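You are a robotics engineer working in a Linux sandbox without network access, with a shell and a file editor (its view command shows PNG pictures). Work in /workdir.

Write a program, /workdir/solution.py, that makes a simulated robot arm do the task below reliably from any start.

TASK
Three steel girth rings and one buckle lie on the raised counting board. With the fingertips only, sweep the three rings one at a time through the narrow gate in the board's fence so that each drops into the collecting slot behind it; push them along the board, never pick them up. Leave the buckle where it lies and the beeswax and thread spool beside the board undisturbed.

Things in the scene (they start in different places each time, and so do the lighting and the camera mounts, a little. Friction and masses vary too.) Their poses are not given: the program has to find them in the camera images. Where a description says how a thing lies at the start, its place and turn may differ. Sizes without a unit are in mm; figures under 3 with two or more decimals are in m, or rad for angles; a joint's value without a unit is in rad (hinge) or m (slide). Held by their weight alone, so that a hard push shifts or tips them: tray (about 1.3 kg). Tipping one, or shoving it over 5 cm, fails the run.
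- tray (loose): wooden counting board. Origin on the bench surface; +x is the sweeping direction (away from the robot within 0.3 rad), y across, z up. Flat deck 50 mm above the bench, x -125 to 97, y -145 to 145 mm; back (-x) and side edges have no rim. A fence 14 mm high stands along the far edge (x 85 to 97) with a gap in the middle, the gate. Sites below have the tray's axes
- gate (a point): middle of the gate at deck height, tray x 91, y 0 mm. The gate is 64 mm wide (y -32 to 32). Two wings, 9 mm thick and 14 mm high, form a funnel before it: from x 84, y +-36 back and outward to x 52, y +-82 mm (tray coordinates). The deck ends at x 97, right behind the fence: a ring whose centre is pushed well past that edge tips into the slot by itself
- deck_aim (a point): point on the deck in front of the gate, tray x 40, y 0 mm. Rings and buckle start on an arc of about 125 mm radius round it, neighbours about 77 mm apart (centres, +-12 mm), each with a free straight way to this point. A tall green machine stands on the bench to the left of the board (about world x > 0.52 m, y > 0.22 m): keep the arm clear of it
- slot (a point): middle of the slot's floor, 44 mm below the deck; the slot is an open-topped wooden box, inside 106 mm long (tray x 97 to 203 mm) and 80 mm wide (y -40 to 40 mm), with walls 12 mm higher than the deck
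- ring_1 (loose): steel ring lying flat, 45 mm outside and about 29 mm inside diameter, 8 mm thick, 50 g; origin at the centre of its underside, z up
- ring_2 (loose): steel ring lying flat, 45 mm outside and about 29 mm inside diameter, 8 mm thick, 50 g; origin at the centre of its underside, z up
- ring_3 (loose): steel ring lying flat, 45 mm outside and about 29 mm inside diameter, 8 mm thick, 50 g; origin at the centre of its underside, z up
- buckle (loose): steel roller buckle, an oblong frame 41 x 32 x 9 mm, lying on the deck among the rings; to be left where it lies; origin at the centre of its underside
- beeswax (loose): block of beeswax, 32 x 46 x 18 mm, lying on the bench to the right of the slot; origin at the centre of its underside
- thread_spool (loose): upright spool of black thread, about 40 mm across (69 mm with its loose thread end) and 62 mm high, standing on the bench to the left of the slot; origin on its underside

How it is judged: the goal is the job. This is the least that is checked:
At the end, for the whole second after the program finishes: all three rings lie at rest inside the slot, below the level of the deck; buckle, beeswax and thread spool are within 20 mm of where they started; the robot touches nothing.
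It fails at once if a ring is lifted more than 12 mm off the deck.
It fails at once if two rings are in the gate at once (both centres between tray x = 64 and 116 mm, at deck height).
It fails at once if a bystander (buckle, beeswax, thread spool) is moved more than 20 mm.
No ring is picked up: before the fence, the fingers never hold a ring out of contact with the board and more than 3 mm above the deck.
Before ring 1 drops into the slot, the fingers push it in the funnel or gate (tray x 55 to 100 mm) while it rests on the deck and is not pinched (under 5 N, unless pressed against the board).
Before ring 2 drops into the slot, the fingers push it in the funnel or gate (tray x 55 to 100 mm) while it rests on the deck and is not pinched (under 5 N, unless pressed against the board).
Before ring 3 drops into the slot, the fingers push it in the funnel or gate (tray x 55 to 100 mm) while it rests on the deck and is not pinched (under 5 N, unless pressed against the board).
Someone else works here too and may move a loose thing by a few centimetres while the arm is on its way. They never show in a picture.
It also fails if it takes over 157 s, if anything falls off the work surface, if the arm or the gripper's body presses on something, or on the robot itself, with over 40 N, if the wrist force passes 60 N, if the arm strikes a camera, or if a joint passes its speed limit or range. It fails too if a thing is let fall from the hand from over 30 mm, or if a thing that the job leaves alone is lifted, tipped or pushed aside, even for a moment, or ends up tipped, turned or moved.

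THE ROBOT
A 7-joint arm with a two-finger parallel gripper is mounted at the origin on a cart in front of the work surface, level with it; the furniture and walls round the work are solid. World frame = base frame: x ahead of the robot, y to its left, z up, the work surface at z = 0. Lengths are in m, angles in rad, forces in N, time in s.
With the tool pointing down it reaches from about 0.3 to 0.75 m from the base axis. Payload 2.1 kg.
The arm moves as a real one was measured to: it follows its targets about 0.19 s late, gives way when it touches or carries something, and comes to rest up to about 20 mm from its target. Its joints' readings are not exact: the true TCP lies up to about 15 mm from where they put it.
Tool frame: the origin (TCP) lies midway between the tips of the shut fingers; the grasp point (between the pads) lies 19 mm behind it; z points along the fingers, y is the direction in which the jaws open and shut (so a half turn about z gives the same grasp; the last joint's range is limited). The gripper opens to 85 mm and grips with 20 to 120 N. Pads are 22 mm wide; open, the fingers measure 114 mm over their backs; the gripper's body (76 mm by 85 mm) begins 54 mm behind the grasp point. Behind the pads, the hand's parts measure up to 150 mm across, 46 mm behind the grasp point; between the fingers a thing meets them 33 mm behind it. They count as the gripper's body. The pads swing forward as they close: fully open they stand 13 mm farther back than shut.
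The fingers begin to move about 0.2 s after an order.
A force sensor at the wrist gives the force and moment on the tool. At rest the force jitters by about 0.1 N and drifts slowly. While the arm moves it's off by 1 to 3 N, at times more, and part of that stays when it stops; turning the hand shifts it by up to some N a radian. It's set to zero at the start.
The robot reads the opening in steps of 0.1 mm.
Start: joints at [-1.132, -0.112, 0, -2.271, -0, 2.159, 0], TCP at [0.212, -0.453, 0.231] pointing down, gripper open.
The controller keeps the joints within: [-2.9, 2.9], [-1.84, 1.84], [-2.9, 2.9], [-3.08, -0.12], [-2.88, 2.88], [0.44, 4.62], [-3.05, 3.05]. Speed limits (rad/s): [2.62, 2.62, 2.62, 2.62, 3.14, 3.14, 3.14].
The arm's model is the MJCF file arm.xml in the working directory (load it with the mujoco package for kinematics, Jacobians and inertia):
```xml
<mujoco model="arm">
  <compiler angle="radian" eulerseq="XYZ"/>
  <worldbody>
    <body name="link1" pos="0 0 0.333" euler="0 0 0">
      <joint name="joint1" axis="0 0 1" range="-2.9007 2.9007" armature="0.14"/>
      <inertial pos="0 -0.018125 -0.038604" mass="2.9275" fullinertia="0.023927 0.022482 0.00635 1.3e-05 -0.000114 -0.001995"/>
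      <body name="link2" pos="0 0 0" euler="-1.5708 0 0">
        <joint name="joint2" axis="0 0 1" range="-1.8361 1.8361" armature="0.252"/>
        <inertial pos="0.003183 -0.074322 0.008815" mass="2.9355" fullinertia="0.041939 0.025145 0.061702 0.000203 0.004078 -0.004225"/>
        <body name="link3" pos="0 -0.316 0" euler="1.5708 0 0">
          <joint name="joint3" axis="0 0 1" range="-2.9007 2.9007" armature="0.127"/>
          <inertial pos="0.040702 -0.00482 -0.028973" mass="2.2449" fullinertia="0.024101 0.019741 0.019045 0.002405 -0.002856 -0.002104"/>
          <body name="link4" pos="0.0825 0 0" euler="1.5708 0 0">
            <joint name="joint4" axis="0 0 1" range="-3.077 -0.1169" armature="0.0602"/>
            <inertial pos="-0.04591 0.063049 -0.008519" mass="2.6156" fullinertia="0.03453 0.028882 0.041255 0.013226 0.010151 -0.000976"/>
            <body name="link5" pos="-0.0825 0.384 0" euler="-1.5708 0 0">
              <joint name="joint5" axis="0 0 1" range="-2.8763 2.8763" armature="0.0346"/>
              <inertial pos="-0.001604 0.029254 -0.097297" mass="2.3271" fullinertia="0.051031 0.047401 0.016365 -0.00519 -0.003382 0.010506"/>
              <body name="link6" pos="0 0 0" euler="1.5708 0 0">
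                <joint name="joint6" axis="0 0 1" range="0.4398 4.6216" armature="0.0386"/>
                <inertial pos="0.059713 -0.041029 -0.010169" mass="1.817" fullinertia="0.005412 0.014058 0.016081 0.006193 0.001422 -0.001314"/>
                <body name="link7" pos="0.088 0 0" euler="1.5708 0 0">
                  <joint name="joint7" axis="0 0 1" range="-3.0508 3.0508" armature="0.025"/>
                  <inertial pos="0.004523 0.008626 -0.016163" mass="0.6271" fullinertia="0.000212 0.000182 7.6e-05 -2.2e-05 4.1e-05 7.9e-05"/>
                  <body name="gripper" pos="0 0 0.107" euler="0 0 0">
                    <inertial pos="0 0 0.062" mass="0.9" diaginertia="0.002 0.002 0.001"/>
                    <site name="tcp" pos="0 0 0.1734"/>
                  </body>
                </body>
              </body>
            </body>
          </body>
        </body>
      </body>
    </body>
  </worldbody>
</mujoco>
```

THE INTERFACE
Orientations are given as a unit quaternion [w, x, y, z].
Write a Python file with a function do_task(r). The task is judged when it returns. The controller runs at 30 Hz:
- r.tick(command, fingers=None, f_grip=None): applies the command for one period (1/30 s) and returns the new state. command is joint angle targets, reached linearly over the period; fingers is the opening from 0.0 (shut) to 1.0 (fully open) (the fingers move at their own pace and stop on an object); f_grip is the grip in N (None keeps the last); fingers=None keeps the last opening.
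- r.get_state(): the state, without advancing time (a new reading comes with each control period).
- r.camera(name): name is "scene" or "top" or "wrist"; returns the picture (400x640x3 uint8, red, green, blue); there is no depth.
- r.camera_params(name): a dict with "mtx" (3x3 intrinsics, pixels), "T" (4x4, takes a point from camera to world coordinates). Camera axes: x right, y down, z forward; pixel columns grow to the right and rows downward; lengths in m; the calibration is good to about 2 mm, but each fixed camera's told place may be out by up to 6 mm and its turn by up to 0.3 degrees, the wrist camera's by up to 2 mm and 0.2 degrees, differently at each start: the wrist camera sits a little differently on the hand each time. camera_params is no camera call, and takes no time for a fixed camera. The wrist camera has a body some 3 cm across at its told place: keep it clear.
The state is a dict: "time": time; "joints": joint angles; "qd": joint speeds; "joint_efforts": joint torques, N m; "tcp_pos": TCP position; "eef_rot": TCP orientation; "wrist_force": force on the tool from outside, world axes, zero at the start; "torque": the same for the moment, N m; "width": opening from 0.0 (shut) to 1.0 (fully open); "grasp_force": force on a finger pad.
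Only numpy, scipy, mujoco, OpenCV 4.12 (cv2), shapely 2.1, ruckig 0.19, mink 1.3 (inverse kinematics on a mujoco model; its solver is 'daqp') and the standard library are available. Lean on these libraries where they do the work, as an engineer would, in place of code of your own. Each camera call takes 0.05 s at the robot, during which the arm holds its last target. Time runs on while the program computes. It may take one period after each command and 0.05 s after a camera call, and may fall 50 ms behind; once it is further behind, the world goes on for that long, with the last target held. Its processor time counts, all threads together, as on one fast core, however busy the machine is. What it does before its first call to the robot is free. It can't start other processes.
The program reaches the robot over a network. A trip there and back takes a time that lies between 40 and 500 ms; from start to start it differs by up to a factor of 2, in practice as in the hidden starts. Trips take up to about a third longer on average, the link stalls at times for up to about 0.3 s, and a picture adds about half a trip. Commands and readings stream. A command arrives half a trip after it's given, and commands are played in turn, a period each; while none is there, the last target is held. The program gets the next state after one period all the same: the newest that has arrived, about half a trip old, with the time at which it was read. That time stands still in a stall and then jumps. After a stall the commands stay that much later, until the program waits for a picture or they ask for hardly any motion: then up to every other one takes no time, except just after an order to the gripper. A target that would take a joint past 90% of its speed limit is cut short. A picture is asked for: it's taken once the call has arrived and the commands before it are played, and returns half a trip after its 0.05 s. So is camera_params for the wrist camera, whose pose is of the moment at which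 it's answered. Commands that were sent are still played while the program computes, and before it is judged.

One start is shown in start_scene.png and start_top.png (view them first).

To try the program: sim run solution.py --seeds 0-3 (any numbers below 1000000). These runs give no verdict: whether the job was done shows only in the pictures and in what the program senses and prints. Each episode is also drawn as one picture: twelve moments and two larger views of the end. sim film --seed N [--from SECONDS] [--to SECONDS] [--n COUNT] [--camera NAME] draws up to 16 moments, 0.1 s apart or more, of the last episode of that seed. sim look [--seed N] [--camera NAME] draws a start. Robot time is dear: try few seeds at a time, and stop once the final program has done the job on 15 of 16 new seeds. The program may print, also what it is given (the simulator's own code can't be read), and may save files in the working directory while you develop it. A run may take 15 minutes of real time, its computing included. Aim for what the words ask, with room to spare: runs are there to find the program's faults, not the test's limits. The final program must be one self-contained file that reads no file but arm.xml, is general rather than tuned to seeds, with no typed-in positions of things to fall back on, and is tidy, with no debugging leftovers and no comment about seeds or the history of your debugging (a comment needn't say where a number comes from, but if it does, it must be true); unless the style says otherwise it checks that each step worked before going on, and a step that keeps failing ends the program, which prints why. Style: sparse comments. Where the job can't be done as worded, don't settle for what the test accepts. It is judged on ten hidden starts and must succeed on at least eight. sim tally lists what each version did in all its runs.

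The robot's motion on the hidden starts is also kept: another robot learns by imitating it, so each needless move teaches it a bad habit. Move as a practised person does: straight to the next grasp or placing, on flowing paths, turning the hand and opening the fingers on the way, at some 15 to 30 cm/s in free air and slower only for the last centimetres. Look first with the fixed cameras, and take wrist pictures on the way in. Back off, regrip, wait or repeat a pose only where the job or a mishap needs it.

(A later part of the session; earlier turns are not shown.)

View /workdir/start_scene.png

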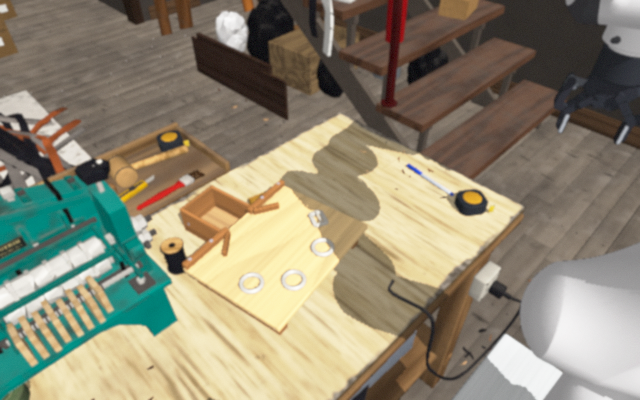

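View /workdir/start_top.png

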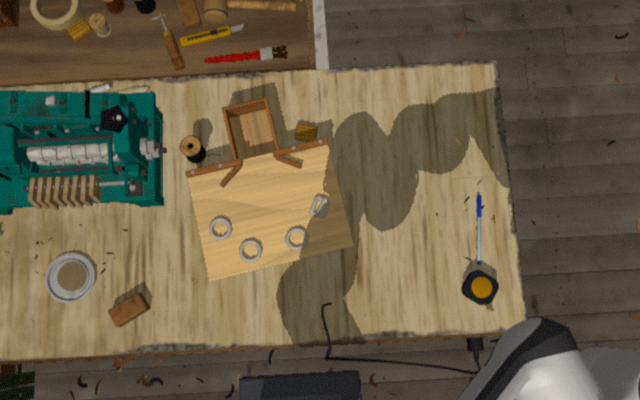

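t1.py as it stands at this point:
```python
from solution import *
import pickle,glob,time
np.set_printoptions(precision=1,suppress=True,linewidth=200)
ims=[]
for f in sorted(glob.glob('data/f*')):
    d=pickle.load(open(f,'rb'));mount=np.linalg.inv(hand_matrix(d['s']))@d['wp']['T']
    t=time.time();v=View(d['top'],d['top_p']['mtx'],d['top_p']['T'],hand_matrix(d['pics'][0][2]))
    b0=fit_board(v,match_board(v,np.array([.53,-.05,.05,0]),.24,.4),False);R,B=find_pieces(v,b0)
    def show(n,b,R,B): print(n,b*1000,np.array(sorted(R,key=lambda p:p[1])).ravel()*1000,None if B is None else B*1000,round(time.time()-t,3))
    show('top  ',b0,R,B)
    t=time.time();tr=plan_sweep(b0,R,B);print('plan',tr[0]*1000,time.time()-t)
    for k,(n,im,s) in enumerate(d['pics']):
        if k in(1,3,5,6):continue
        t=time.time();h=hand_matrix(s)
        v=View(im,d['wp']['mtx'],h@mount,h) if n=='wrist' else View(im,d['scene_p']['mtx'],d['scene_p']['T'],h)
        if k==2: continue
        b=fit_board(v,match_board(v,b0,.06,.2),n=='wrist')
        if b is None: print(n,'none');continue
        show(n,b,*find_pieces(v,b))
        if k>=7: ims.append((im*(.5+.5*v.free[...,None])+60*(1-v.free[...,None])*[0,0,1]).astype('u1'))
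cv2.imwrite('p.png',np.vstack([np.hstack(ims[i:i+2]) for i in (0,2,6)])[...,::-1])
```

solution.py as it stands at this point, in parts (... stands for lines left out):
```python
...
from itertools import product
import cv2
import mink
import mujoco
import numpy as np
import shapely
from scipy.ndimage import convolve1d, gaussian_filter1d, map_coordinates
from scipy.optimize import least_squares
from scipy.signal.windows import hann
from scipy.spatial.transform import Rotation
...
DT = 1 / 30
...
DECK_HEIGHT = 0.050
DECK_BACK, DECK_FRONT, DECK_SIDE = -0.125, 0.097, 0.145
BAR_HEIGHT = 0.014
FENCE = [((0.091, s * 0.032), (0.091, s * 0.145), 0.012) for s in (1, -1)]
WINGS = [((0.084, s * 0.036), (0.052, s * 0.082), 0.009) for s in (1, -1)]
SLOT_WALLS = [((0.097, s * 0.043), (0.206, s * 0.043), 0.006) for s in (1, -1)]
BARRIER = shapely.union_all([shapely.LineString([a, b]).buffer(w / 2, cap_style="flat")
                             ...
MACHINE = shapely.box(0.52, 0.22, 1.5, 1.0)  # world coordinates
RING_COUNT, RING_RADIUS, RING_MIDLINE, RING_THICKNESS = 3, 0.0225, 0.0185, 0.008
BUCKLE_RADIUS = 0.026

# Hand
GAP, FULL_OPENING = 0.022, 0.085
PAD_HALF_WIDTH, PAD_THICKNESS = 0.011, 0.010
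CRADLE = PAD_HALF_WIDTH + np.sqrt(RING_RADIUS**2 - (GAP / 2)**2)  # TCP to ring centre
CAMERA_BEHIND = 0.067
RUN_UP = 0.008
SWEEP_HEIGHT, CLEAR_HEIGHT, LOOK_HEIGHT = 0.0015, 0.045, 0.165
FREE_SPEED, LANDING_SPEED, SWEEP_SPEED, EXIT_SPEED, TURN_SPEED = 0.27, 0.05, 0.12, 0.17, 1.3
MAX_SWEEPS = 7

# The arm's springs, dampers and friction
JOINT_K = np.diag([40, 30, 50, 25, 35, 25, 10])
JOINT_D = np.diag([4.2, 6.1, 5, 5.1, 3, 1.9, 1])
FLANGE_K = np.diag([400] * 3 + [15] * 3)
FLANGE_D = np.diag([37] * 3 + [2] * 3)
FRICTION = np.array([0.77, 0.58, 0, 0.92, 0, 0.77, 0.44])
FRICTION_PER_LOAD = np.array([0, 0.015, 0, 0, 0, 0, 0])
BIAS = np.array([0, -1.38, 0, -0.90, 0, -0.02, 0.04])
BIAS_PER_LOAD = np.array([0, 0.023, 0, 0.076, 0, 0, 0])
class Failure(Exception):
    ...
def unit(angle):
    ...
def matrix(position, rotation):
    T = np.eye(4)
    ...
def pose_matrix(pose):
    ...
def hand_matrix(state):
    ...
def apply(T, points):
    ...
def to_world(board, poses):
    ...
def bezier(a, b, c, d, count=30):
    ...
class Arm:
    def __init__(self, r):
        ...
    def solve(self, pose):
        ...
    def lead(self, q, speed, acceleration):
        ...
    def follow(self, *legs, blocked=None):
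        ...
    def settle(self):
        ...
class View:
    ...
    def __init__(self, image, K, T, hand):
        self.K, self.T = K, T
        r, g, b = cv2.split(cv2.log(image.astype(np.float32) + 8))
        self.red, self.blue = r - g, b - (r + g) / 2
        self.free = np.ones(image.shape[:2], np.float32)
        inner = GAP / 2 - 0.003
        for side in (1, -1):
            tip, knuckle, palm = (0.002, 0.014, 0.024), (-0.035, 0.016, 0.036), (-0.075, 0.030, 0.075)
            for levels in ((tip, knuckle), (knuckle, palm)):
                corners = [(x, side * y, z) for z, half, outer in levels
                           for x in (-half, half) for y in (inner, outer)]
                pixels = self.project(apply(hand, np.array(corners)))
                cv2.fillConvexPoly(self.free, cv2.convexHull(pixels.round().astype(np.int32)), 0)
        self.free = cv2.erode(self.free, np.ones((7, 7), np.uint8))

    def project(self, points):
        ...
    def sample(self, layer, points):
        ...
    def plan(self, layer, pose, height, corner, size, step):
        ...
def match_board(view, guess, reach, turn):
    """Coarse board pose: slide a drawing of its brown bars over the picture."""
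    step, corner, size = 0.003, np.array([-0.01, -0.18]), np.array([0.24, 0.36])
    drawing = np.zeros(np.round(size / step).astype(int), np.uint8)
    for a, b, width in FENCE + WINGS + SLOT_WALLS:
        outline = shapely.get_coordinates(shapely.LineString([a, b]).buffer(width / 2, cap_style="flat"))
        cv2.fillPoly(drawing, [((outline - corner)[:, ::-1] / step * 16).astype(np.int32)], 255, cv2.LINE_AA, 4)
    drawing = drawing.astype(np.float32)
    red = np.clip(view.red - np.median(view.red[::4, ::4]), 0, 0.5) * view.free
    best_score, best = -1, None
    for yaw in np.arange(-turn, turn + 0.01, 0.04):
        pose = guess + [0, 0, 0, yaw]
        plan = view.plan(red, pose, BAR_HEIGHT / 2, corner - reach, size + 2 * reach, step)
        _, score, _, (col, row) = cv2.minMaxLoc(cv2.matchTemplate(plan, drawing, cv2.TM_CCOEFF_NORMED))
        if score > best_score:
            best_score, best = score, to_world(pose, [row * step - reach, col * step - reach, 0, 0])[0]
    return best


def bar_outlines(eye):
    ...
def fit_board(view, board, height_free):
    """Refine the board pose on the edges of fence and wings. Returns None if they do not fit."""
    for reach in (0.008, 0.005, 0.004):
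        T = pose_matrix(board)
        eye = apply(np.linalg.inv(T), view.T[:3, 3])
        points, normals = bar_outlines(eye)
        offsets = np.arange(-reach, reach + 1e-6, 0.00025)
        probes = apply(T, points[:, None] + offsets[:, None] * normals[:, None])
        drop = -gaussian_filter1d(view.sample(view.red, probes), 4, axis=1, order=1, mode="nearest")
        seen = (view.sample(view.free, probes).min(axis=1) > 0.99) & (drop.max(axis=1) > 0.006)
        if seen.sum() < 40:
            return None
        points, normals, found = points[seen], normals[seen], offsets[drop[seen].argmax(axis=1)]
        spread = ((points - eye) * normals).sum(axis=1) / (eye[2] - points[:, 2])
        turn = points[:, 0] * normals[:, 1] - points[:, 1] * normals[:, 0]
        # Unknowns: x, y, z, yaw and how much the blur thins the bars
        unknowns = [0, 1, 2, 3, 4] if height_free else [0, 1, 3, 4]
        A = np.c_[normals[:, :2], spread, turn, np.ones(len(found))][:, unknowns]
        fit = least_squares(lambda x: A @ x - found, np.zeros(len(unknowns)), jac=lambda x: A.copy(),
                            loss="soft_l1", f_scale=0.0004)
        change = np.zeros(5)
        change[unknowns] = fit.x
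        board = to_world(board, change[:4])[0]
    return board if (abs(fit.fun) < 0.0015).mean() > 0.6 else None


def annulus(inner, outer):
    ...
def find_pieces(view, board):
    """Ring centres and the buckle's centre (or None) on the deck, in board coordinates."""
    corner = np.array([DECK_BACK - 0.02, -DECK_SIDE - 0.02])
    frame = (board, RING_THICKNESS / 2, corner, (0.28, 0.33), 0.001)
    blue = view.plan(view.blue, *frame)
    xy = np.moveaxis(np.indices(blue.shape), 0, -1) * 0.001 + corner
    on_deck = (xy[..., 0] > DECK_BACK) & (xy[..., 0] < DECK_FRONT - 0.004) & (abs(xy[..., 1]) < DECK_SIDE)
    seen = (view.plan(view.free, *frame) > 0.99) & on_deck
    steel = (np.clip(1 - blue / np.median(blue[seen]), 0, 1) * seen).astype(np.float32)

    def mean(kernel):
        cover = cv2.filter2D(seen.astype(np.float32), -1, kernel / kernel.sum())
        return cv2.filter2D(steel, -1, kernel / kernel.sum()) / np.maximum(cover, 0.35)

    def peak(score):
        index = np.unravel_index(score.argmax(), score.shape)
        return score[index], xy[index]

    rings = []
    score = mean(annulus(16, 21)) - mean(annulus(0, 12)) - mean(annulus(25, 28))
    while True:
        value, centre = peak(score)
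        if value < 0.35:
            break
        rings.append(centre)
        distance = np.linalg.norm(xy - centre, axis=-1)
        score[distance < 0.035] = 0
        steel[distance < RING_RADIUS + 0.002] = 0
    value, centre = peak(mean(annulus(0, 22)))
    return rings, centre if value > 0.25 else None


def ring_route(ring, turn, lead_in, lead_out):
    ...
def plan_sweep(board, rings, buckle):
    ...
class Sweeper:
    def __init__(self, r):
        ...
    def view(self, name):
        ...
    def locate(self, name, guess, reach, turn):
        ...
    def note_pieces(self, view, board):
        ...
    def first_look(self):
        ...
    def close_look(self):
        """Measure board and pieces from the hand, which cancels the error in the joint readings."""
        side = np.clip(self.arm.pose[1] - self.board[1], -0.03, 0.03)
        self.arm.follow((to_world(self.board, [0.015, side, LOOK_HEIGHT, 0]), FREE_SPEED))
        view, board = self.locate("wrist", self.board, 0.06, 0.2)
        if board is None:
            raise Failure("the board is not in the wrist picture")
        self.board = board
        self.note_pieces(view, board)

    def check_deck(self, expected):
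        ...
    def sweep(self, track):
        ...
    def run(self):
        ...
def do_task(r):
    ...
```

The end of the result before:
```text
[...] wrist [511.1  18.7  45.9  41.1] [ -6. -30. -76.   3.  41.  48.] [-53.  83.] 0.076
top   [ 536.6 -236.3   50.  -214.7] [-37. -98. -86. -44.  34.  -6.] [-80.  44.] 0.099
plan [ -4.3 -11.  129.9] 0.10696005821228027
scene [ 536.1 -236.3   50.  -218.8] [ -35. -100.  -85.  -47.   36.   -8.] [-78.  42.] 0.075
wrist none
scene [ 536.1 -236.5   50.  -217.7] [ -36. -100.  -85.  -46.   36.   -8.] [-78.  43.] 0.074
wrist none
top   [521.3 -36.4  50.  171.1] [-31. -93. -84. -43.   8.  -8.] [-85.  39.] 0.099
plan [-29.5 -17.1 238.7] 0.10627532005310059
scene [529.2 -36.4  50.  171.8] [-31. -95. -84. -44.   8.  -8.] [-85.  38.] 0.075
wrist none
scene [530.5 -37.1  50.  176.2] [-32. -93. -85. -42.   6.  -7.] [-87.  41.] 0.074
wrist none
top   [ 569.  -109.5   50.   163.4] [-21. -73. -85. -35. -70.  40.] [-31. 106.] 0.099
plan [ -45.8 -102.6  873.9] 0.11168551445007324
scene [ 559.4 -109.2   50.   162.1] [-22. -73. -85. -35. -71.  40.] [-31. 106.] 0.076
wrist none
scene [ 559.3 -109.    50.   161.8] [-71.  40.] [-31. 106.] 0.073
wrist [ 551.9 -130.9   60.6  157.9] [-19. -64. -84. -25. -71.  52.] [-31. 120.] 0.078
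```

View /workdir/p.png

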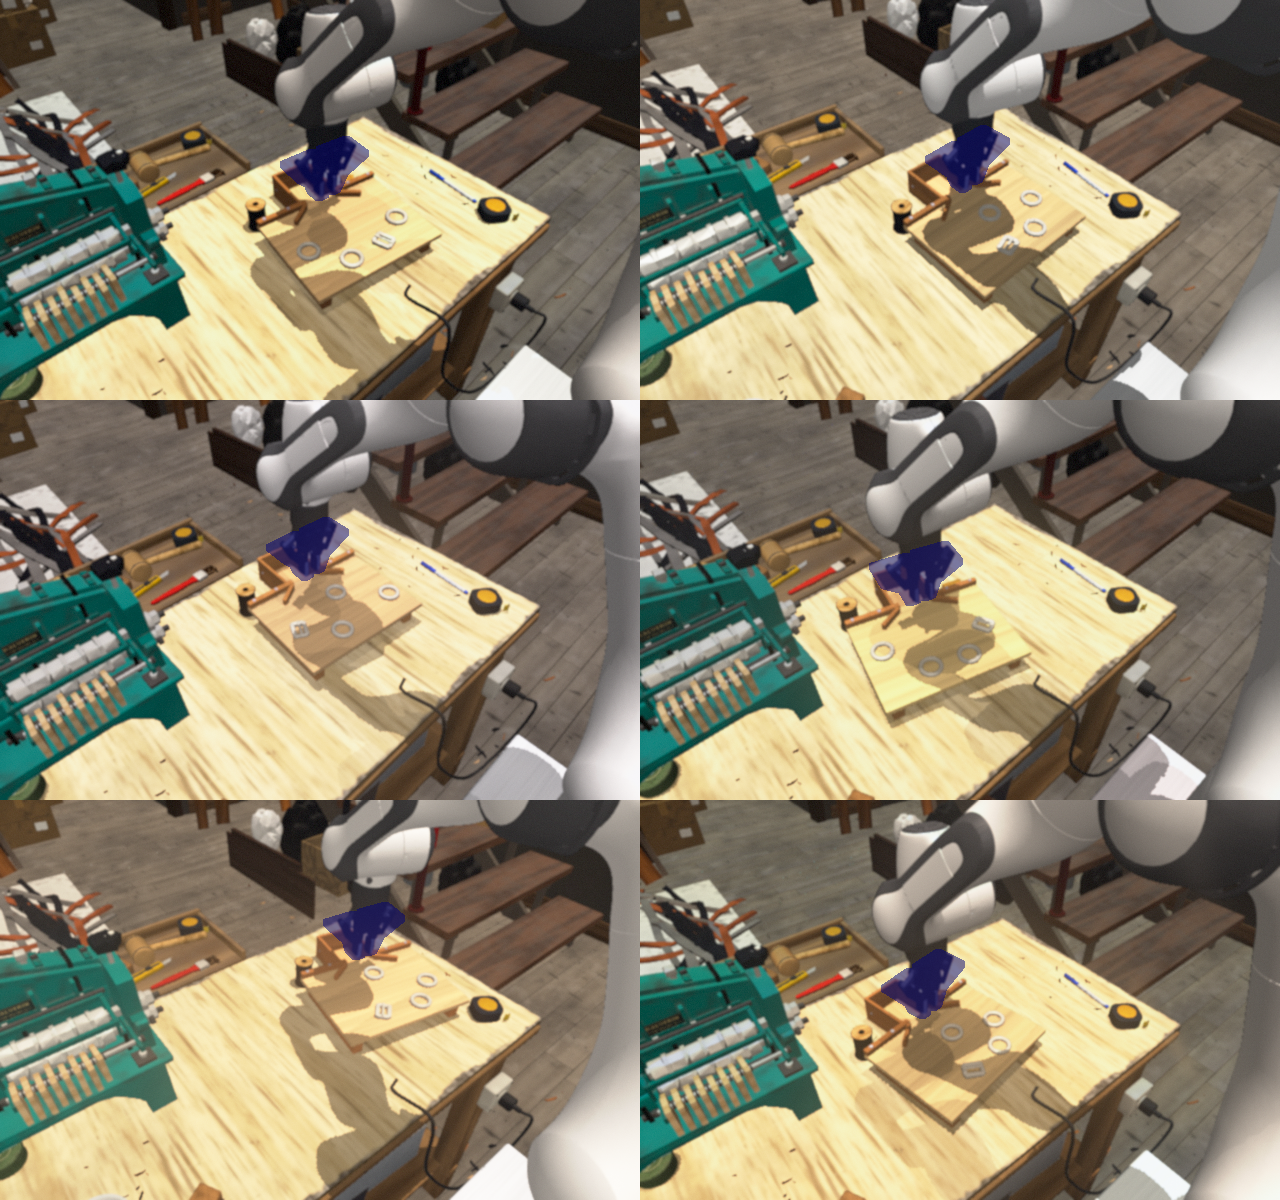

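```bash
cd /workdir; cat > t3.py <<'E'
from solution import *
import pickle,glob,time
ims=[]
F=sorted(glob.glob('data/f*'))
for f,k in [(F[0],8),(F[4],8),(F[2],4),(F[7],7)]:
    d=pickle.load(open(f,'rb'));mount=np.linalg.inv(hand_matrix(d['s']))@d['wp']['T']
    n,im,s=d['pics'][k];h=hand_matrix(s)
    v=View(im,d['wp']['mtx'],h@mount,h) if n=='wrist' else View(im,d['scene_p']['mtx'],d['scene_p']['T'],h)
    g=lambda x:np.repeat(np.clip(x,0,255)[...,None],3,2)
    ims.append(np.hstack([im+60*(1-v.free[...,None])*[0,0,1],g(v.red*400+50),g(v.blue*300+220)]).clip(0,255).astype('u1'))
cv2.imwrite('p.png',np.vstack(ims)[...,::-1])
E
python t3.py
```

View /workdir/p.png

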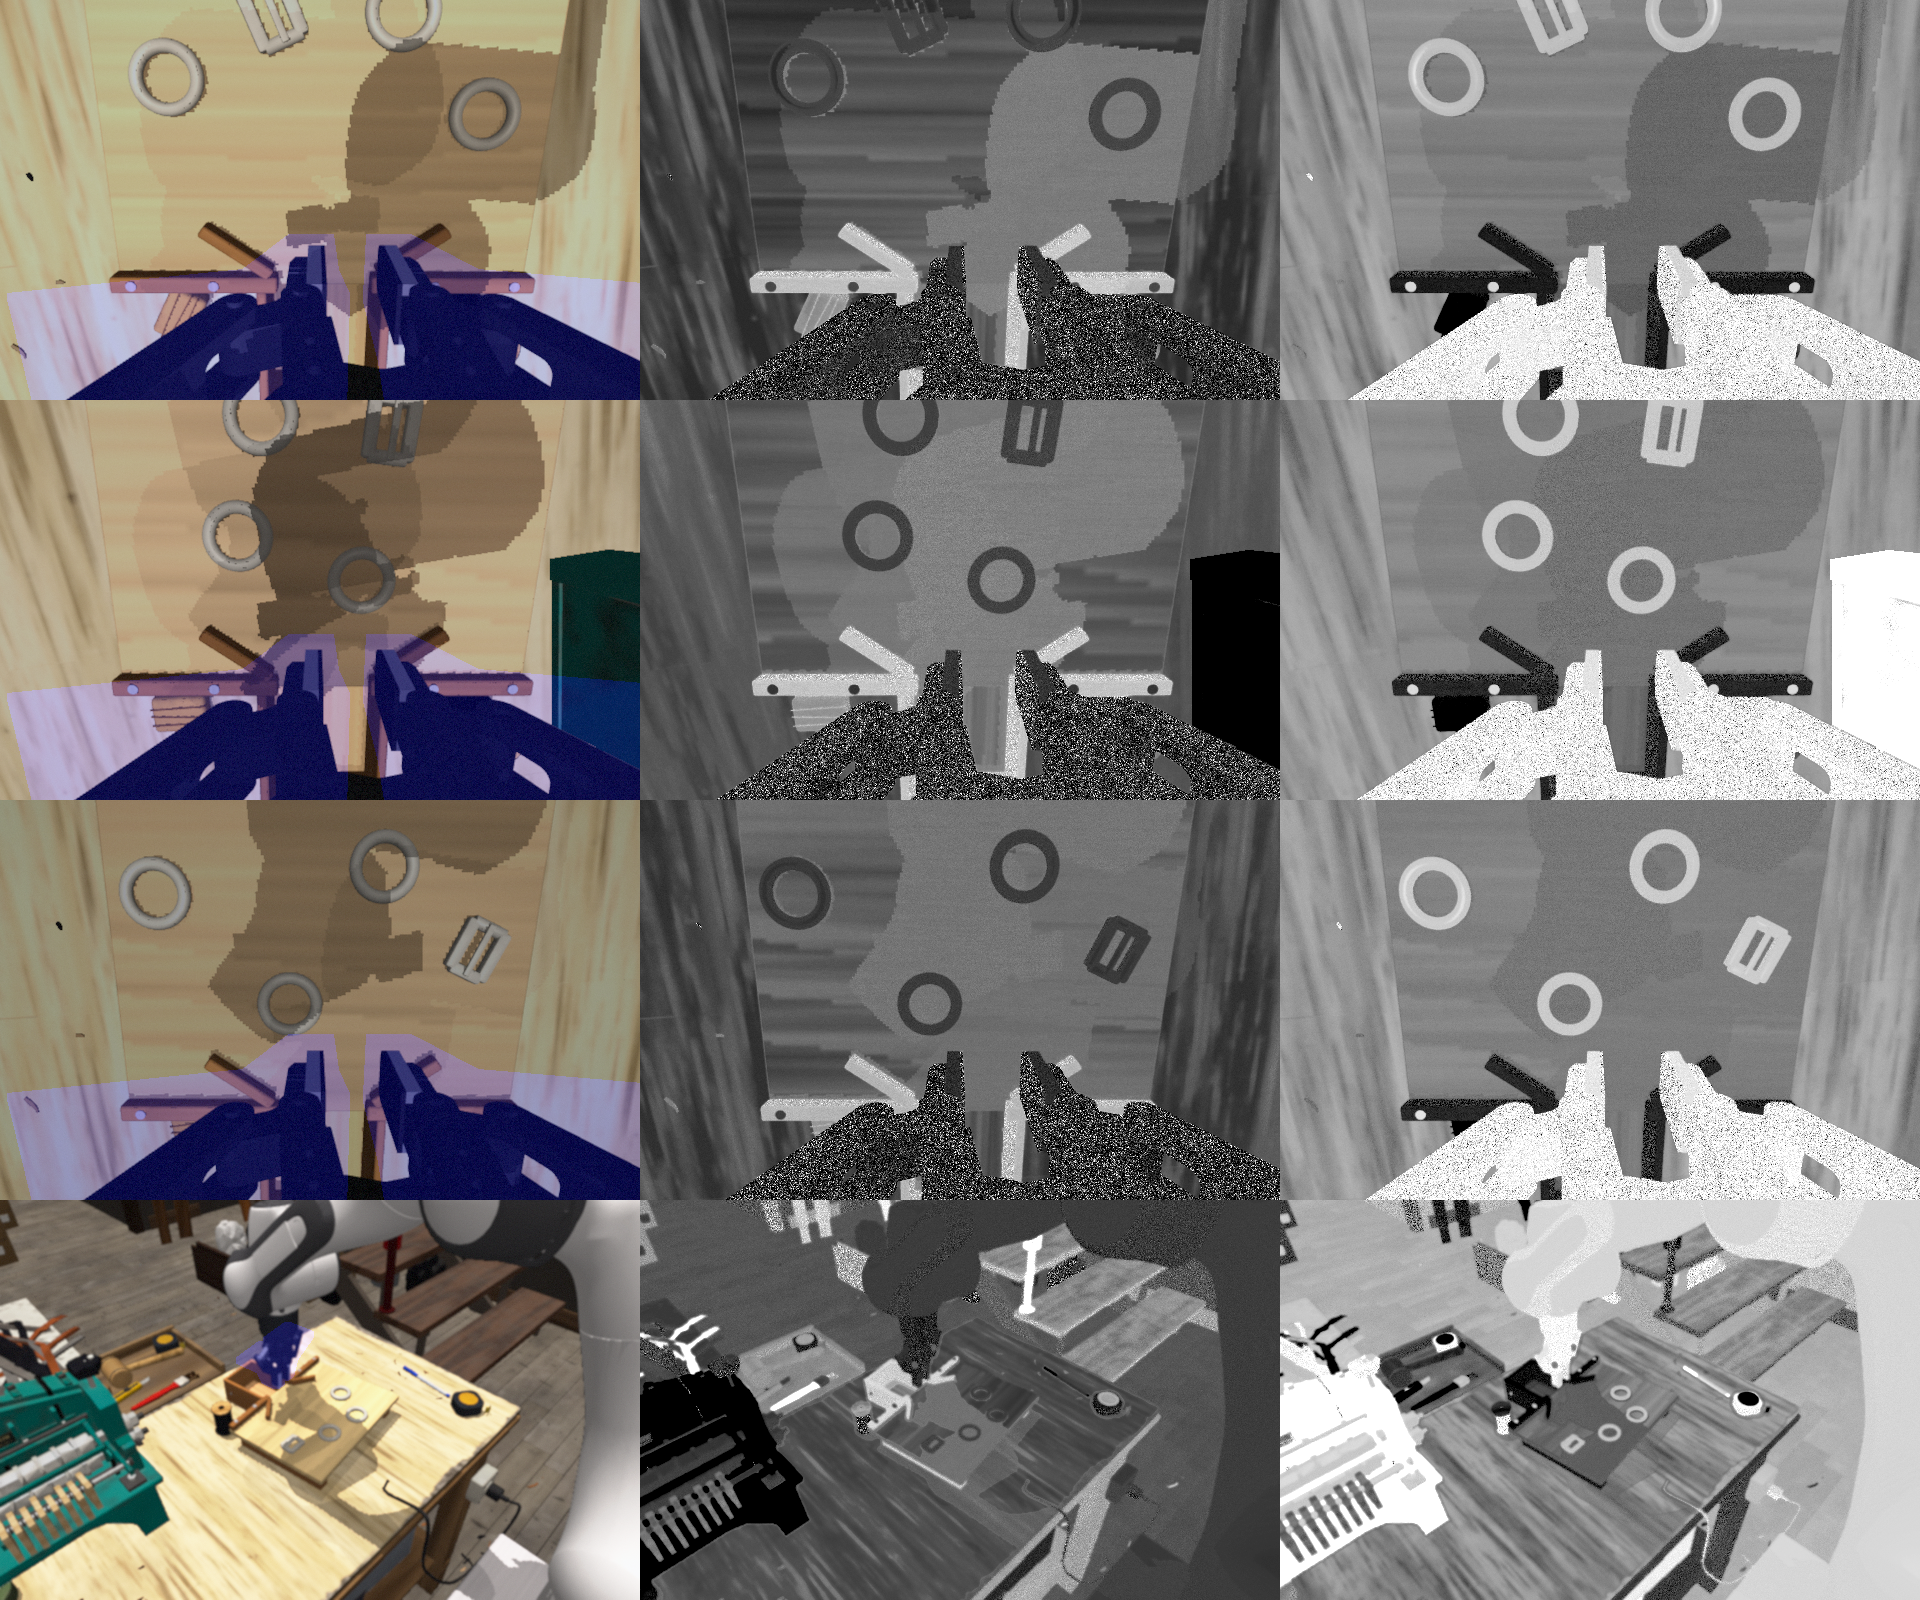

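```bash
cd /workdir; python - <<'E'
s=open('solution.py').read()
s=s.replace("(0.002, 0.014, 0.024), (-0.035, 0.016, 0.036), (-0.075, 0.030, 0.075)","(0.001, 0.0115, 0.019), (-0.036, 0.0125, 0.027), (-0.075, 0.019, 0.062)")
s=s.replace("inner = GAP / 2 - 0.003","inner = GAP / 2 - 0.001")
s=s.replace("[0.015, side, LOOK_HEIGHT, 0]","[0.030, side, LOOK_HEIGHT, 0]").replace("0.045, 0.165","0.045, 0.170")
open('solution.py','w').write(s)
s=s.replace("        if value < 0.35:","        print(round(float(value),2),end=' ')\n        if value < 0.25:").replace("    return rings, centre if","    print('B',round(float(value),2),end=' ')\n    return rings, centre if")
open('dbg.py','w').write(s)
E
sed -i 's/from solution/from dbg/' t1.py; python t1.py | grep -v plan; python t3.py
```

View /workdir/p.png

```text
0.7 0.69 0.67 0.09 B 0.49 top   [ 516.8  -94.8   50.  -132.6] [-42. -98. -82.  43. -23.  99.] [-80. -33.] 0.118
0.63 0.61 0.55 0.12 B 0.59 scene [ 524.6  -95.2   50.  -132. ] [-42. -99. -83.  42. -24.  99.] [-80. -35.] 0.084
wrist none
0.63 0.57 0.43 0.13 B 0.63 scene [ 524.5  -95.5   50.  -128.6] [-43. -98. -83.  43. -25. 100.] [-80. -35.] 0.082
0.67 0.62 0.61 0.11 B 0.49 wrist [ 507.3 -101.5   68.3 -117. ] [-42. -97. -80.  44. -21.  99.] [-82. -28.] 0.08
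0.78 0.77 0.77 0.13 B 0.55 top   [ 498.2 -123.2   50.    49.7] [-21. -96. -80. -38.   6.  -1.] [-77.  34.] 0.108
0.65 0.6 0.59 0.13 B 0.61 scene [ 502.2 -119.2   50.    54.9] [-23. -95. -82. -37.   5.   0.] [-78.  36.] 0.081
wrist none
0.64 0.58 0.55 0.14 B 0.58 scene [ 501.3 -118.4   50.    43.9] [-21. -97. -81. -39.   5.  -1.] [-77.  34.] 0.083
0.79 0.73 0.68 0.34 0.14 B 0.21 wrist [ 487.6 -126.8   67.    62.8] [-21. -95. -80. -35.   7.  -1. -78.  35.] None 0.085
0.76 0.76 0.73 0.12 B 0.53 top   [ 572.1 -124.    50.   -74.7] [ -61. -111.   11.  -24.  -80.   36.] [-28. 103.] 0.103
0.65 0.58 0.58 0.07 B 0.6 scene [ 578.7 -122.8   50.   -84.2] [ -61. -112.   11.  -25.  -81.   35.] [-29. 102.] 0.081
wrist none
0.59 0.51 0.5 0.06 B 0.53 scene [ 578.1 -122.2   50.   -85.1] [ -60. -113.   11.  -24.  -81.   35.] [-28. 102.] 0.079
0.79 0.59 0.53 0.26 0.24 B 0.17 wrist [ 580.6 -131.2   37.7  -71.6] [ -82. -123.   -1.  -26. -101.   42.  -45.  116.] None 0.082
0.76 0.65 0.63 0.11 B 0.51 top   [ 531.8    0.9   50.  -256.8] [-79. -35. -74.  40.  -1. 104.] [-27. -95.] 0.108
0.65 0.64 0.6 0.14 B 0.51 scene [ 538.2    0.1   50.  -251.3] [-80. -37. -74.  39.  -1. 103.] [-26. -98.] 0.082
wrist none
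0.6 0.59 0.56 0.1 B 0.54 scene [ 538.3   -0.1   50.  -250.9] [-80. -36. -76.  39.  -2. 104.] [-27. -98.] 0.082
0.76 0.74 0.71 0.2 B 0.6 wrist [512.7 -29.3  52.9 -66.7] [-70.   3. -51.  78.  36. 131.] [-27. -71.] 0.08
0.73 0.72 0.71 0.13 B 0.51 top   [ 530.    54.4   50.  -162.9] [-11. -56. -82. -40.  17.  24.] [-76.  39.] 0.105
0.66 0.63 0.62 0.11 B 0.5 scene [ 520.1   56.7   50.  -168.7] [ -7. -57. -78. -41.  21.  23.] [-72.  37.] 0.079
wrist none
0.64 0.57 0.57 0.07 B 0.52 scene [ 520.1   56.9   50.  -170.9] [ -8. -57. -79. -40.  20.  24.] [-73.  37.] 0.078
0.8 0.79 0.78 0.17 B 0.51 wrist [ 524.3   45.2   65.4 -153. ] [-11. -55. -82. -38.  18.  24.] [-75.  38.] 0.081
0.67 0.67 0.65 0.09 B 0.46 top   [ 536.6 -236.3   50.  -214.7] [-37. -98. -86. -44.  34.  -6.] [-80.  44.] 0.107
0.49 0.46 0.44 0.08 B 0.45 scene [ 536.1 -236.3   50.  -218.8] [ -35. -100.  -85.  -47.   36.   -8.] [-78.  42.] 0.08
wrist none
0.47 0.43 0.41 0.08 B 0.47 scene [ 536.1 -236.4   50.  -217.7] [ -36. -100.  -85.  -46.   36.   -8.] [-78.  43.] 0.079
0.69 0.67 0.67 0.25 0.23 B 0.48 wrist [ 527.1 -248.    68.8 -196. ] [  18. -158.  -38.  -97.  -86.  -42.   35.   -6.] [-82.  44.] 0.085
0.71 0.69 0.62 0.09 B 0.48 top   [521.3 -36.4  50.  171.1] [-31. -93. -84. -43.   8.  -8.] [-85.  39.] 0.106
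0.56 0.55 0.52 0.09 B 0.52 scene [529.2 -36.4  50.  171.8] [-31. -95. -84. -44.   8.  -8.] [-85.  38.] 0.079
wrist none
0.48 0.46 0.41 0.1 B 0.45 scene [530.1 -36.9  50.  173.3] [-32. -94. -85. -43.   7.  -7.] [-86.  40.] 0.078
0.64 0.58 0.48 0.27 0.09 B 0.27 wrist [515.4 -44.3  68.3 183.9] [-31. -92. -81. -40.   9.  -7. -85.  42.] [ -71. -149.] 0.082
0.64 0.64 0.55 0.09 B 0.51 top   [ 569.  -109.5   50.   163.4] [-21. -73. -85. -35. -70.  40.] [-31. 106.] 0.107
0.59 0.5 0.5 0.15 B 0.59 scene [ 559.4 -109.2   50.   162.1] [-22. -73. -85. -35. -71.  40.] [-31. 106.] 0.082
wrist none
0.66 0.3 0.29 0.15 B 0.59 scene [ 559.3 -109.    50.   161.9] [-21. -73. -85. -34. -71.  40.] [-31. 106.] 0.081
0.68 0.65 0.3 0.23 B 0.57 wrist [ 565.6 -118.4   39.8  179.5] [ -37.  -79. -105.  -35.  -88.   48.] [-43. 149.] 0.082
```

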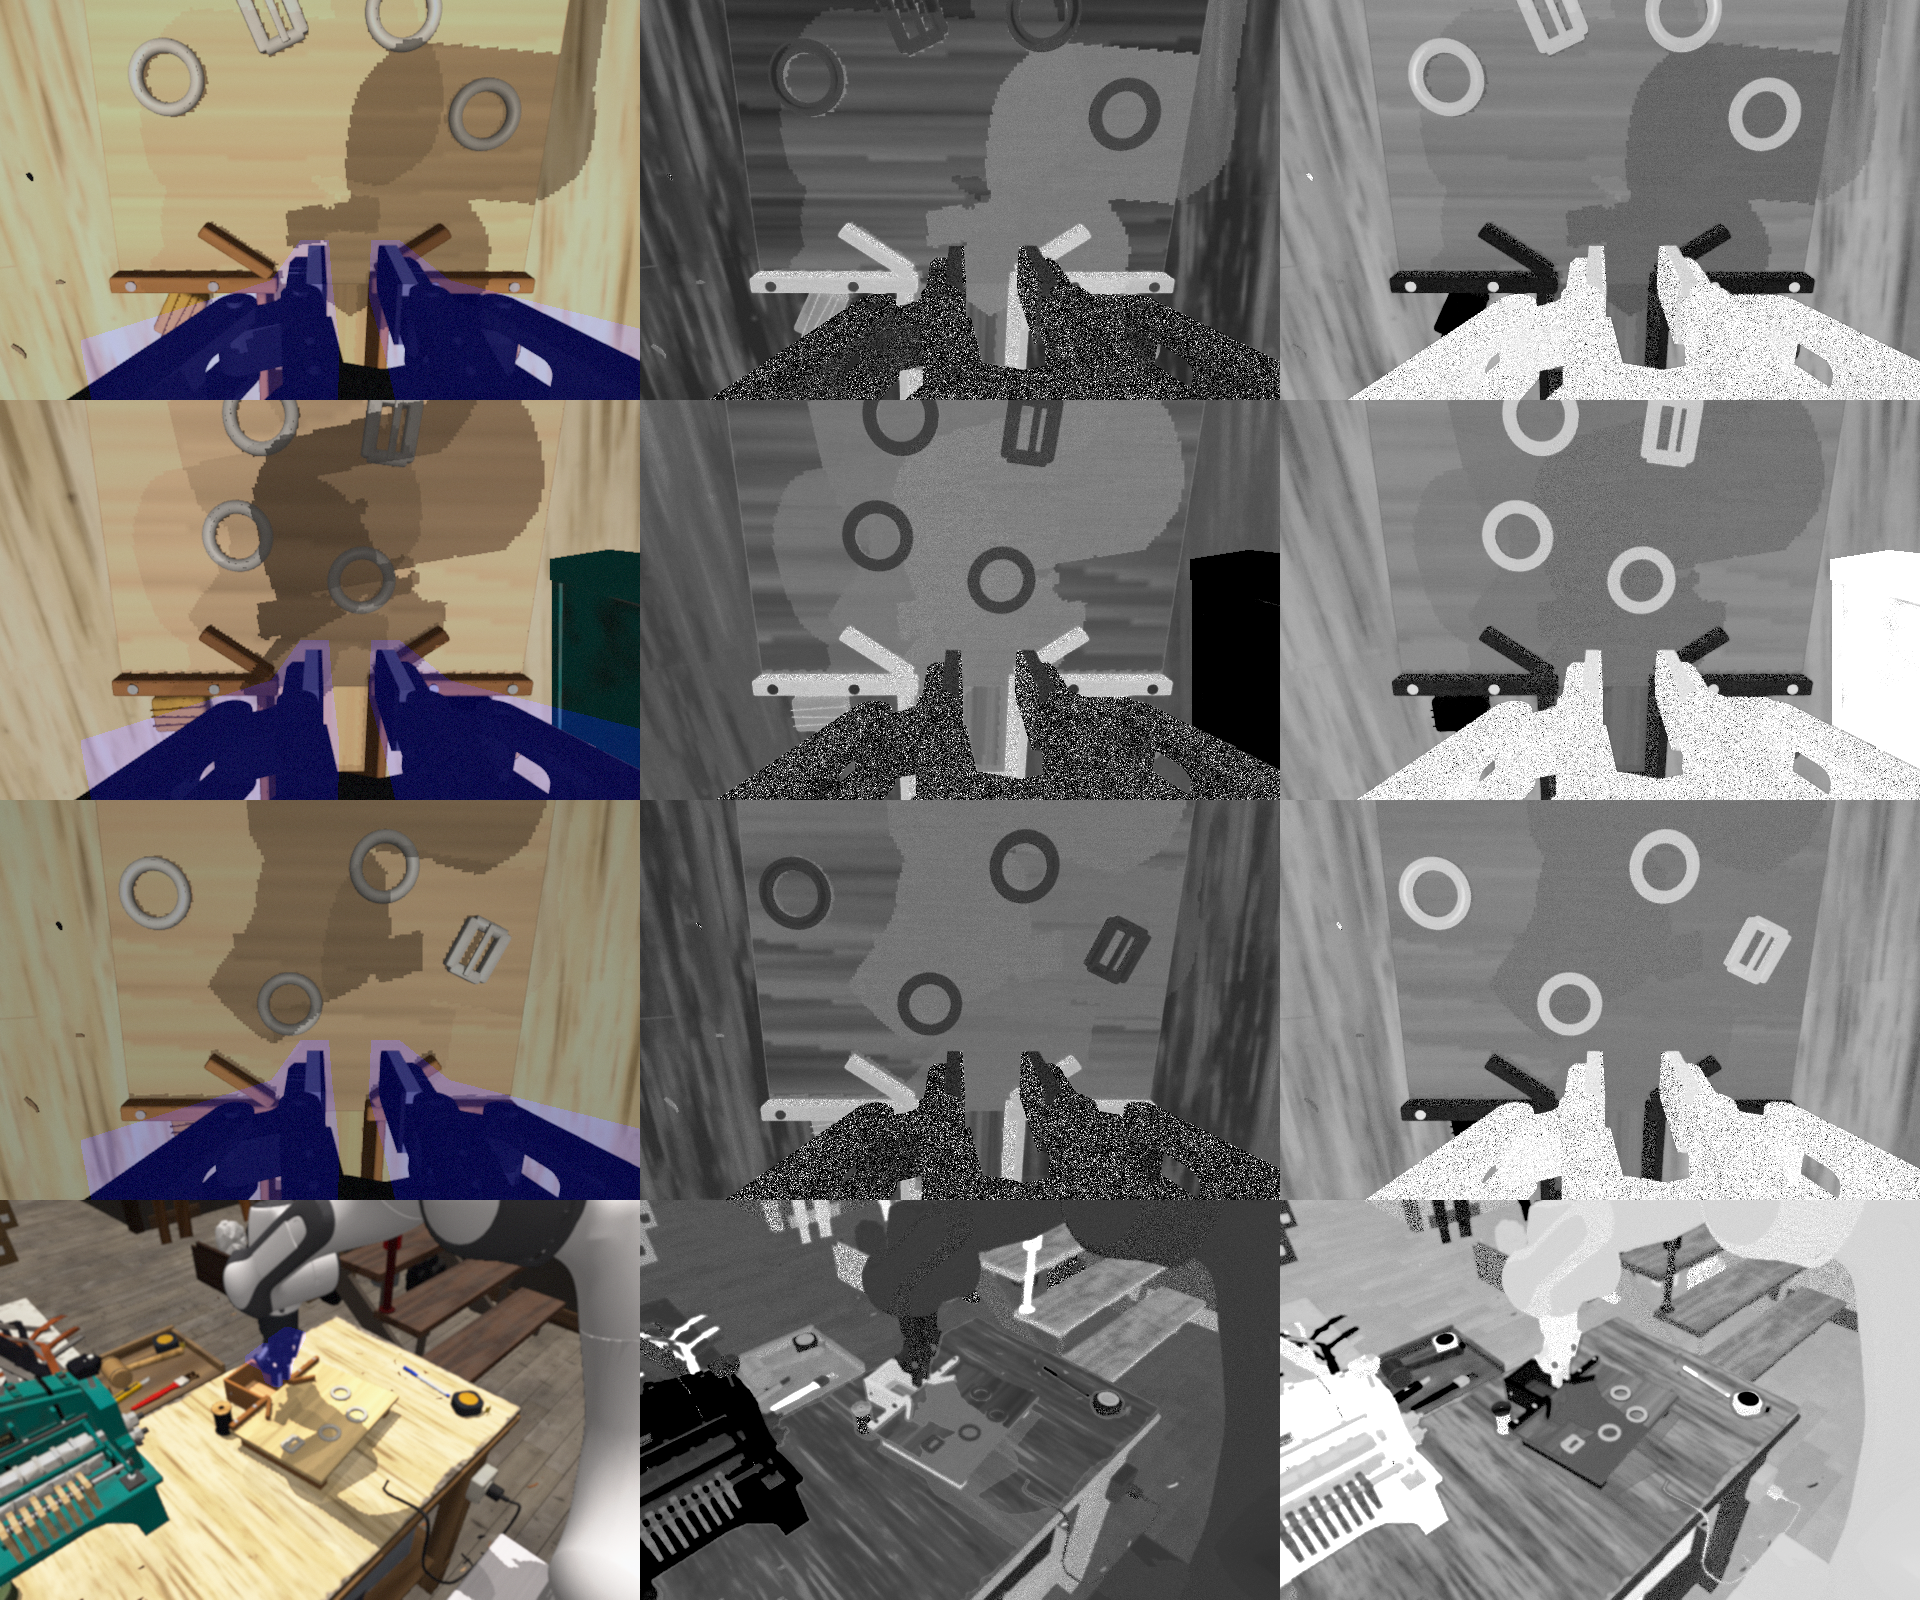

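```bash
cd /workdir; python - <<'E'
s=open('solution.py').read()
a=s.index("    drawing = drawing.astype(np.float32)"); b=s.index("        if score > best_score")
s=s[:a]+'''    drawing = drawing.astype(np.float32) / 255
    drawing -= cv2.GaussianBlur(drawing, (0, 0), 3)
    red = np.clip(view.red, 0.1, 0.6)
    best_score, best = -np.inf, None
    for yaw in np.arange(-turn, turn + 0.01, 0.04):
        pose = guess + [0, 0, 0, yaw]
        frame = (pose, BAR_HEIGHT / 2, corner - reach, size + 2 * reach, step)
        plan, free = view.plan(red, *frame), view.plan(view.free, *frame)
        plan -= cv2.GaussianBlur(plan * free, (0, 0), 3) / (cv2.GaussianBlur(free, (0, 0), 3) + 1e-3)
        visible = np.maximum(cv2.matchTemplate(free, drawing**2, cv2.TM_CCORR), 0.4 * (drawing**2).sum())
        _, score, _, (col, row) = cv2.minMaxLoc(cv2.matchTemplate(plan * free, drawing, cv2.TM_CCORR) / visible**0.5)
'''+s[b:]
s=s.replace('''    return board if (abs(fit.fun) < 0.0015).mean() > 0.6 else None''','''    good = abs(fit.fun) < 0.0015
    on_wing = abs(normals[:, 0] * normals[:, 1]) > 0.1
    wings_fit = all((good & on_wing & (side * points[:, 1] > 0)).sum() >= 8 for side in (1, -1))
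    return board if wings_fit and good.mean() > 0.7 else None''')
s=s.replace("    blue = view.plan(view.blue, *frame)\n","    blue = cv2.GaussianBlur(view.plan(view.blue, *frame), (0, 0), 1)\n")
s=s.replace('''    steel = (np.clip(1 - blue / np.median(blue[seen]), 0, 1) * seen).astype(np.float32)
''','''    wood = cv2.morphologyEx(np.where(seen, blue, 0), cv2.MORPH_OPEN, np.ones((35, 35), np.uint8))
    steel = np.clip((blue - wood) / np.maximum(-wood, 0.2), 0, 1) * seen
''')
s=s.replace("score = mean(annulus(16, 21)) - mean(annulus(0, 12)) - mean(annulus(25, 28))","score = mean(annulus(16, 21)) - 1.3 * mean(annulus(0, 11)) - 0.5 * mean(annulus(26, 29))").replace("if value < 0.35:","if value < 0.3:")
open('solution.py','w').write(s)
s=s.replace("        if value < 0.3:","        print(round(float(value),2),end=' ')\n        if value < 0.3:").replace("    return rings, centre if","    print('B',round(float(value),2),end=' ')\n    return rings, centre if")
open('dbg.py','w').write(s)
E
python t1.py | grep -v plan
cat > wrap.py <<'E'

import pickle as _p, time as _t
_do=do_task
class _R:
    def __init__(s,r): s.r=r; s.log=[]; s.pics=[]; s.sw=None; s.ev=[]
    def tick(s,q,**k):
        st=s.r.tick(q,**k); s.log.append((q.copy(),s.sw.arm.pose.copy(),st)); return st
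    def get_state(s): return s.r.get_state()
    def camera_params(s,n): return s.r.camera_params(n)
    def camera(s,n):
        im=s.r.camera(n); s.pics.append((n,len(s.log),im,s.r.get_state())); return im
_init=Sweeper.__init__
def _i(self,r): r.sw=self; _init(self,r)
Sweeper.__init__=_i
_np=Sweeper.note_pieces
def _n(self,view,board):
    _np(self,view,board); self.r.ev.append((len(self.r.log),self.r.pics[-1][0],board.copy(),list(self.rings),self.buckle))
    print(self.r.pics[-1][0],round(self.r.get_state()['time'],1),np.round(board*1000,1),np.round(np.array(sorted(self.rings,key=lambda p:p[1])).ravel()*1000),np.round(self.buckle*1000))
Sweeper.note_pieces=_n
def do_task(r):
    R=_R(r)
    try: _do(R)
    finally:
        sw=R.sw; T=r.get_state()['time']; n=len(R.log)
        if globals().get('_after'): _after(sw,R)
        _p.dump(dict(log=R.log,n=n,pics=R.pics,ev=R.ev,cams=sw.cameras,mount=sw.wrist_mount,board=sw.board,T=T),open(f"runs/b{R.ev[0][2][0]*1000:.0f}_{R.ev[0][2][1]*1000:.0f}.pkl","wb"))
def _after(sw,R):
    a=sw.arm; b=sw.board
    a.follow((to_world(b,[.17,0,.07,0]),.2)); R.camera('wrist')
    for x in (.03,):
        a.follow((to_world(b,[x,0,.05,0]),.25),(to_world(b,[x,0,.008,0]),.1),(to_world(b,[x,0,-.008,0]),.02))
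        for _ in range(25): s=R.tick(a.command)
        print('touch',x,round((s['tcp_pos'][2]-b[2])*1000,1),np.round(s['wrist_force'],1))
    a.follow((to_world(b,[x,0,.05,0]),.2))
E
mkdir -p runs; cat solution.py wrap.py > test.py; sim run test.py --seeds 0-3
```

```text
0.65 0.64 0.61 0.32 0.32 0.14 B 0.49 top   [ 516.8  -94.8   50.  -132.6] [-42. -98. 100. -61. -81.  43.  99.  61. -23.  99.] [-80. -33.] 0.148
0.55 0.55 0.52 0.15 B 0.56 scene [ 524.6  -95.2   50.  -132. ] [ -42. -100.  -82.   42.  -24.   99.] [-80. -36.] 0.093
wrist none
0.6 0.56 0.54 0.14 B 0.6 scene [ 524.5  -95.5   50.  -128.6] [-43. -99. -82.  43. -25. 100.] [-80. -35.] 0.092
0.68 0.66 0.58 0.26 B 0.43 wrist [ 507.3 -101.5   68.4 -117. ] [-43. -96. -80.  44. -21.  98.] [-82. -29.] 0.093
0.72 0.72 0.72 0.29 B 0.55 top   [ 498.2 -123.2   50.    49.7] [-21. -96. -80. -38.   6.  -1.] [-77.  34.] 0.14
0.66 0.63 0.63 0.14 B 0.59 scene [ 502.2 -119.2   50.    54.9] [-23. -96. -82. -37.   5.   0.] [-78.  36.] 0.09
wrist none
0.66 0.63 0.6 0.13 B 0.57 scene [ 501.3 -118.4   50.    43.9] [-21. -97. -81. -39.   5.  -1.] [-78.  34.] 0.092
0.78 0.76 0.74 0.32 0.25 B 0.33 wrist [ 487.6 -126.8   67.    62.8] [-21. -95. -79. -36.   7.   0. -94.  32.] [-77.  36.] 0.093
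0.7 0.69 0.68 0.27 B 0.53 top   [ 572.1 -124.    50.   -74.7] [ -61. -111.   11.  -24.  -80.   36.] [-28. 103.] 0.138
scene none
0.81 0.78 0.74 0.22 B 0.59 wrist [ 573.8 -133.1   45.1  -59.4] [ -60. -108.   13.  -23.  -76.   38.] [-24. 102.] 0.094
0.62 0.6 0.53 0.19 B 0.53 scene [ 578.1 -122.2   50.   -85.1] [ -60. -113.   12.  -24.  -81.   35.] [-28. 102.] 0.09
0.77 0.69 0.67 0.4 0.31 0.3 0.29 B 0.65 wrist [ 580.6 -131.2   37.7  -71.6] [ -95. -156.  -60. -153. -118. -129.  -82. -123.   -1.  -26. -101.   42.] [-44. 116.] 0.092
0.71 0.68 0.65 0.28 B 0.52 top   [ 531.8    0.9   50.  -256.8] [-79. -35. -74.  40.  -1. 104.] [-27. -95.] 0.139
0.61 0.61 0.57 0.13 B 0.52 scene [ 538.2    0.1   50.  -251.3] [-79. -37. -74.  39.  -1. 103.] [-26. -98.] 0.091
wrist none
0.63 0.58 0.57 0.11 B 0.48 scene [ 538.2   -0.    50.  -251.8] [-80. -36. -76.  39.  -2. 104.] [-27. -97.] 0.091
0.73 0.72 0.7 0.26 B 0.53 wrist [ 529.3   -7.    66.7 -238.5] [-79. -34. -73.  40.   0. 103.] [-27. -94.] 0.093
0.69 0.62 0.62 0.31 0.29 B 0.53 top   [ 530.    54.4   50.  -162.9] [100. -60. -12. -57. -82. -40.  17.  24.] [-76.  39.] 0.141
0.61 0.55 0.53 0.13 B 0.5 scene [ 520.2   56.7   50.  -168.5] [ -7. -57. -78. -40.  21.  23.] [-72.  37.] 0.089
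wrist none
scene none
0.78 0.76 0.75 0.29 B 0.52 wrist [ 524.3   45.2   65.4 -153. ] [-11. -55. -81. -38.  18.  24.] [-75.  38.] 0.093
0.63 0.62 0.61 0.25 B 0.47 top   [ 536.6 -236.3   50.  -214.7] [-37. -98. -86. -44.  34.  -6.] [-80.  44.] 0.142
0.47 0.44 0.43 0.1 B 0.43 scene [ 536.1 -236.3   50.  -218.8] [ -35. -101.  -85.  -47.   36.   -8.] [-78.  42.] 0.092
wrist none
scene none
0.68 0.66 0.64 0.36 0.25 B 0.48 wrist [ 527.1 -248.    68.7 -196. ] [  16. -158.  -38.  -96.  -86.  -41.   34.   -5.] [-82.  44.] 0.094
0.65 0.62 0.61 0.34 0.34 0.15 B 0.46 top   [521.3 -36.4  50.  171.1] [-31. -93.  99. -61. -84. -43.   8.  -7.  99.  61.] [-85.  39.] 0.144
0.54 0.54 0.53 0.14 B 0.52 scene [529.2 -36.5  50.  172. ] [-31. -95. -84. -44.   8.  -8.] [-85.  38.] 0.089
wrist none
scene none
0.63 0.62 0.61 0.23 B 0.5 wrist [515.4 -44.3  68.3 183.9] [-31. -91. -82. -40.   9.  -7.] [-87.  42.] 0.092
0.64 0.59 0.57 0.3 0.29 B 0.51 top   [ 569.  -109.5   50.   163.4] [-21. -73. 100. -62. -85. -35. -70.  40.] [-31. 106.] 0.14
0.57 0.48 0.47 0.15 B 0.6 scene [ 559.3 -109.2   50.   162.1] [-21. -73. -85. -36. -71.  39.] [-31. 106.] 0.09
wrist none
0.63 0.46 0.45 0.16 B 0.58 scene [ 559.3 -109.    50.   161.9] [-21. -73. -85. -35. -71.  40.] [-31. 106.] 0.09
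wrist none
seed 0: ran (34.61 s, 0.43 s of it while the program computed)
  peaks (forces smoothed over 0.04 s; joint_speed as a share of its limit): {'wrist_N': 6.45, 'joint_speed': 0.49}
  printed:
    top 1.1 [ 549.4 -170.7   50.  -294.1] [ -37. -109.  -61.  -31.  -79.   44.] [-30. 106.]
    wrist 4.8 [ 549.2 -184.    55.3 -280.1] [ -37. -107.  -60.  -30.  -77.   45.] [-28. 105.]
    wrist 11.8 [ 548.9 -184.3   54.7 -280.4] [ -37. -107.  -77.   45.] [-28. 105.]
    wrist 19.1 [ 549.  -184.3   55.  -280.6] [ -37. -107.] [-28. 105.]
    wrist 26.8 [ 549.8 -184.5   55.1 -280.2] [] [-28. 105.]
    touch 0.03 -0.1 [-5.1  0.6  5.5]
seed 1: ran (27.15 s, 0.42 s of it while the program computed)
  peaks (forces smoothed over 0.04 s; joint_speed as a share of its limit): {'wrist_N': 6.93, 'joint_speed': 0.48}
  printed:
    top 1.1 [518.9  60.6  50.  268.2] [-81. -36. -86.  32. -28.  88.] [ -38. -103.]
    wrist 5.6 [532.1  41.3  54.8 280.9] [-81. -34. -85.  34. -27.  88.] [ -38. -101.]
    scene 10.3 [519.4  57.3  54.8 267.7] [-84.  31. -26.  87.] [ -35. -102.]
    scene 15.1 [519.4  57.3  54.8 268.4] [-26.  87.] [ -35. -102.]
    scene 19.8 [519.4  57.2  54.8 267.6] [] [ -35. -102.]
    touch 0.03 -0.2 [-2.7  2.   6.1]
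seed 2: ran (27.65 s, 0.51 s of it while the program computed)
  peaks (forces smoothed over 0.04 s; joint_speed as a share of its limit): {'wrist_N': 6.16, 'joint_speed': 0.54}
  printed:
    top 1.1 [ 578.7  -92.2   50.  -245.9] [-93. -85. -46. -18. -94.  36.] [-33. 104.]
    wrist 4.9 [ 578.7 -105.9   54.9 -239.3] [ -91.  -83. -126.  -83.  -45.  -17.  -91.   36.] [-31. 103.]
    scene 9.1 [ 562.   -79.6   54.9 -255.6] [-88. -86. -90.  32.] [-31. 100.]
    wrist 10.9 [ 578.8 -106.3   55.1 -239.8] [-92. -83. -92.  36.] [-31. 103.]
    scene 15.5 [ 561.6  -79.7   55.1 -257.6] [-88. -86.] [-31. 100.]
    scene 20.5 [ 561.8  -79.2   55.1 -255.6] [] [-31. 100.]
    touch 0.03 -0.1 [-2.8  0.7  5.6]
seed 3: ran (26.42 s, 0.43 s of it while the program computed)
  peaks (forces smoothed over 0.04 s; joint_speed as a share of its limit): {'wrist_N': 6.62, 'joint_speed': 0.55}
  printed:
    top 1.0 [ 498.3 -123.4   50.    50.8] [-21. -96. -81. -38.   6.  -1.] [-77.  35.]
    wrist 4.5 [ 501.5 -131.6   54.7   60.1] [-21. -95. -80. -36.   6.   0.] [-75.  36.]
    wrist 9.9 [ 502.  -131.3   56.1   60.1] [-21. -95. -79. -36.] [-75.  36.]
    scene 14.5 [ 495.5 -114.5   56.1   57.8] [-20. -95.] [-75.  36.]
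    scene 19.4 [ 494.6 -113.1   56.1   50.6] [] [-74.  33.]
    touch 0.03 -1.7 [-3.8  0.7  5.4]
seed 0 drawn, picture: /workdir/pics/film_23_0.png
seed 1 drawn, picture: /workdir/pics/film_23_1.png
seed 2 drawn, picture: /workdir/pics/film_23_2.png
seed 3 drawn, picture: /workdir/pics/film_23_3.png
4 run
```

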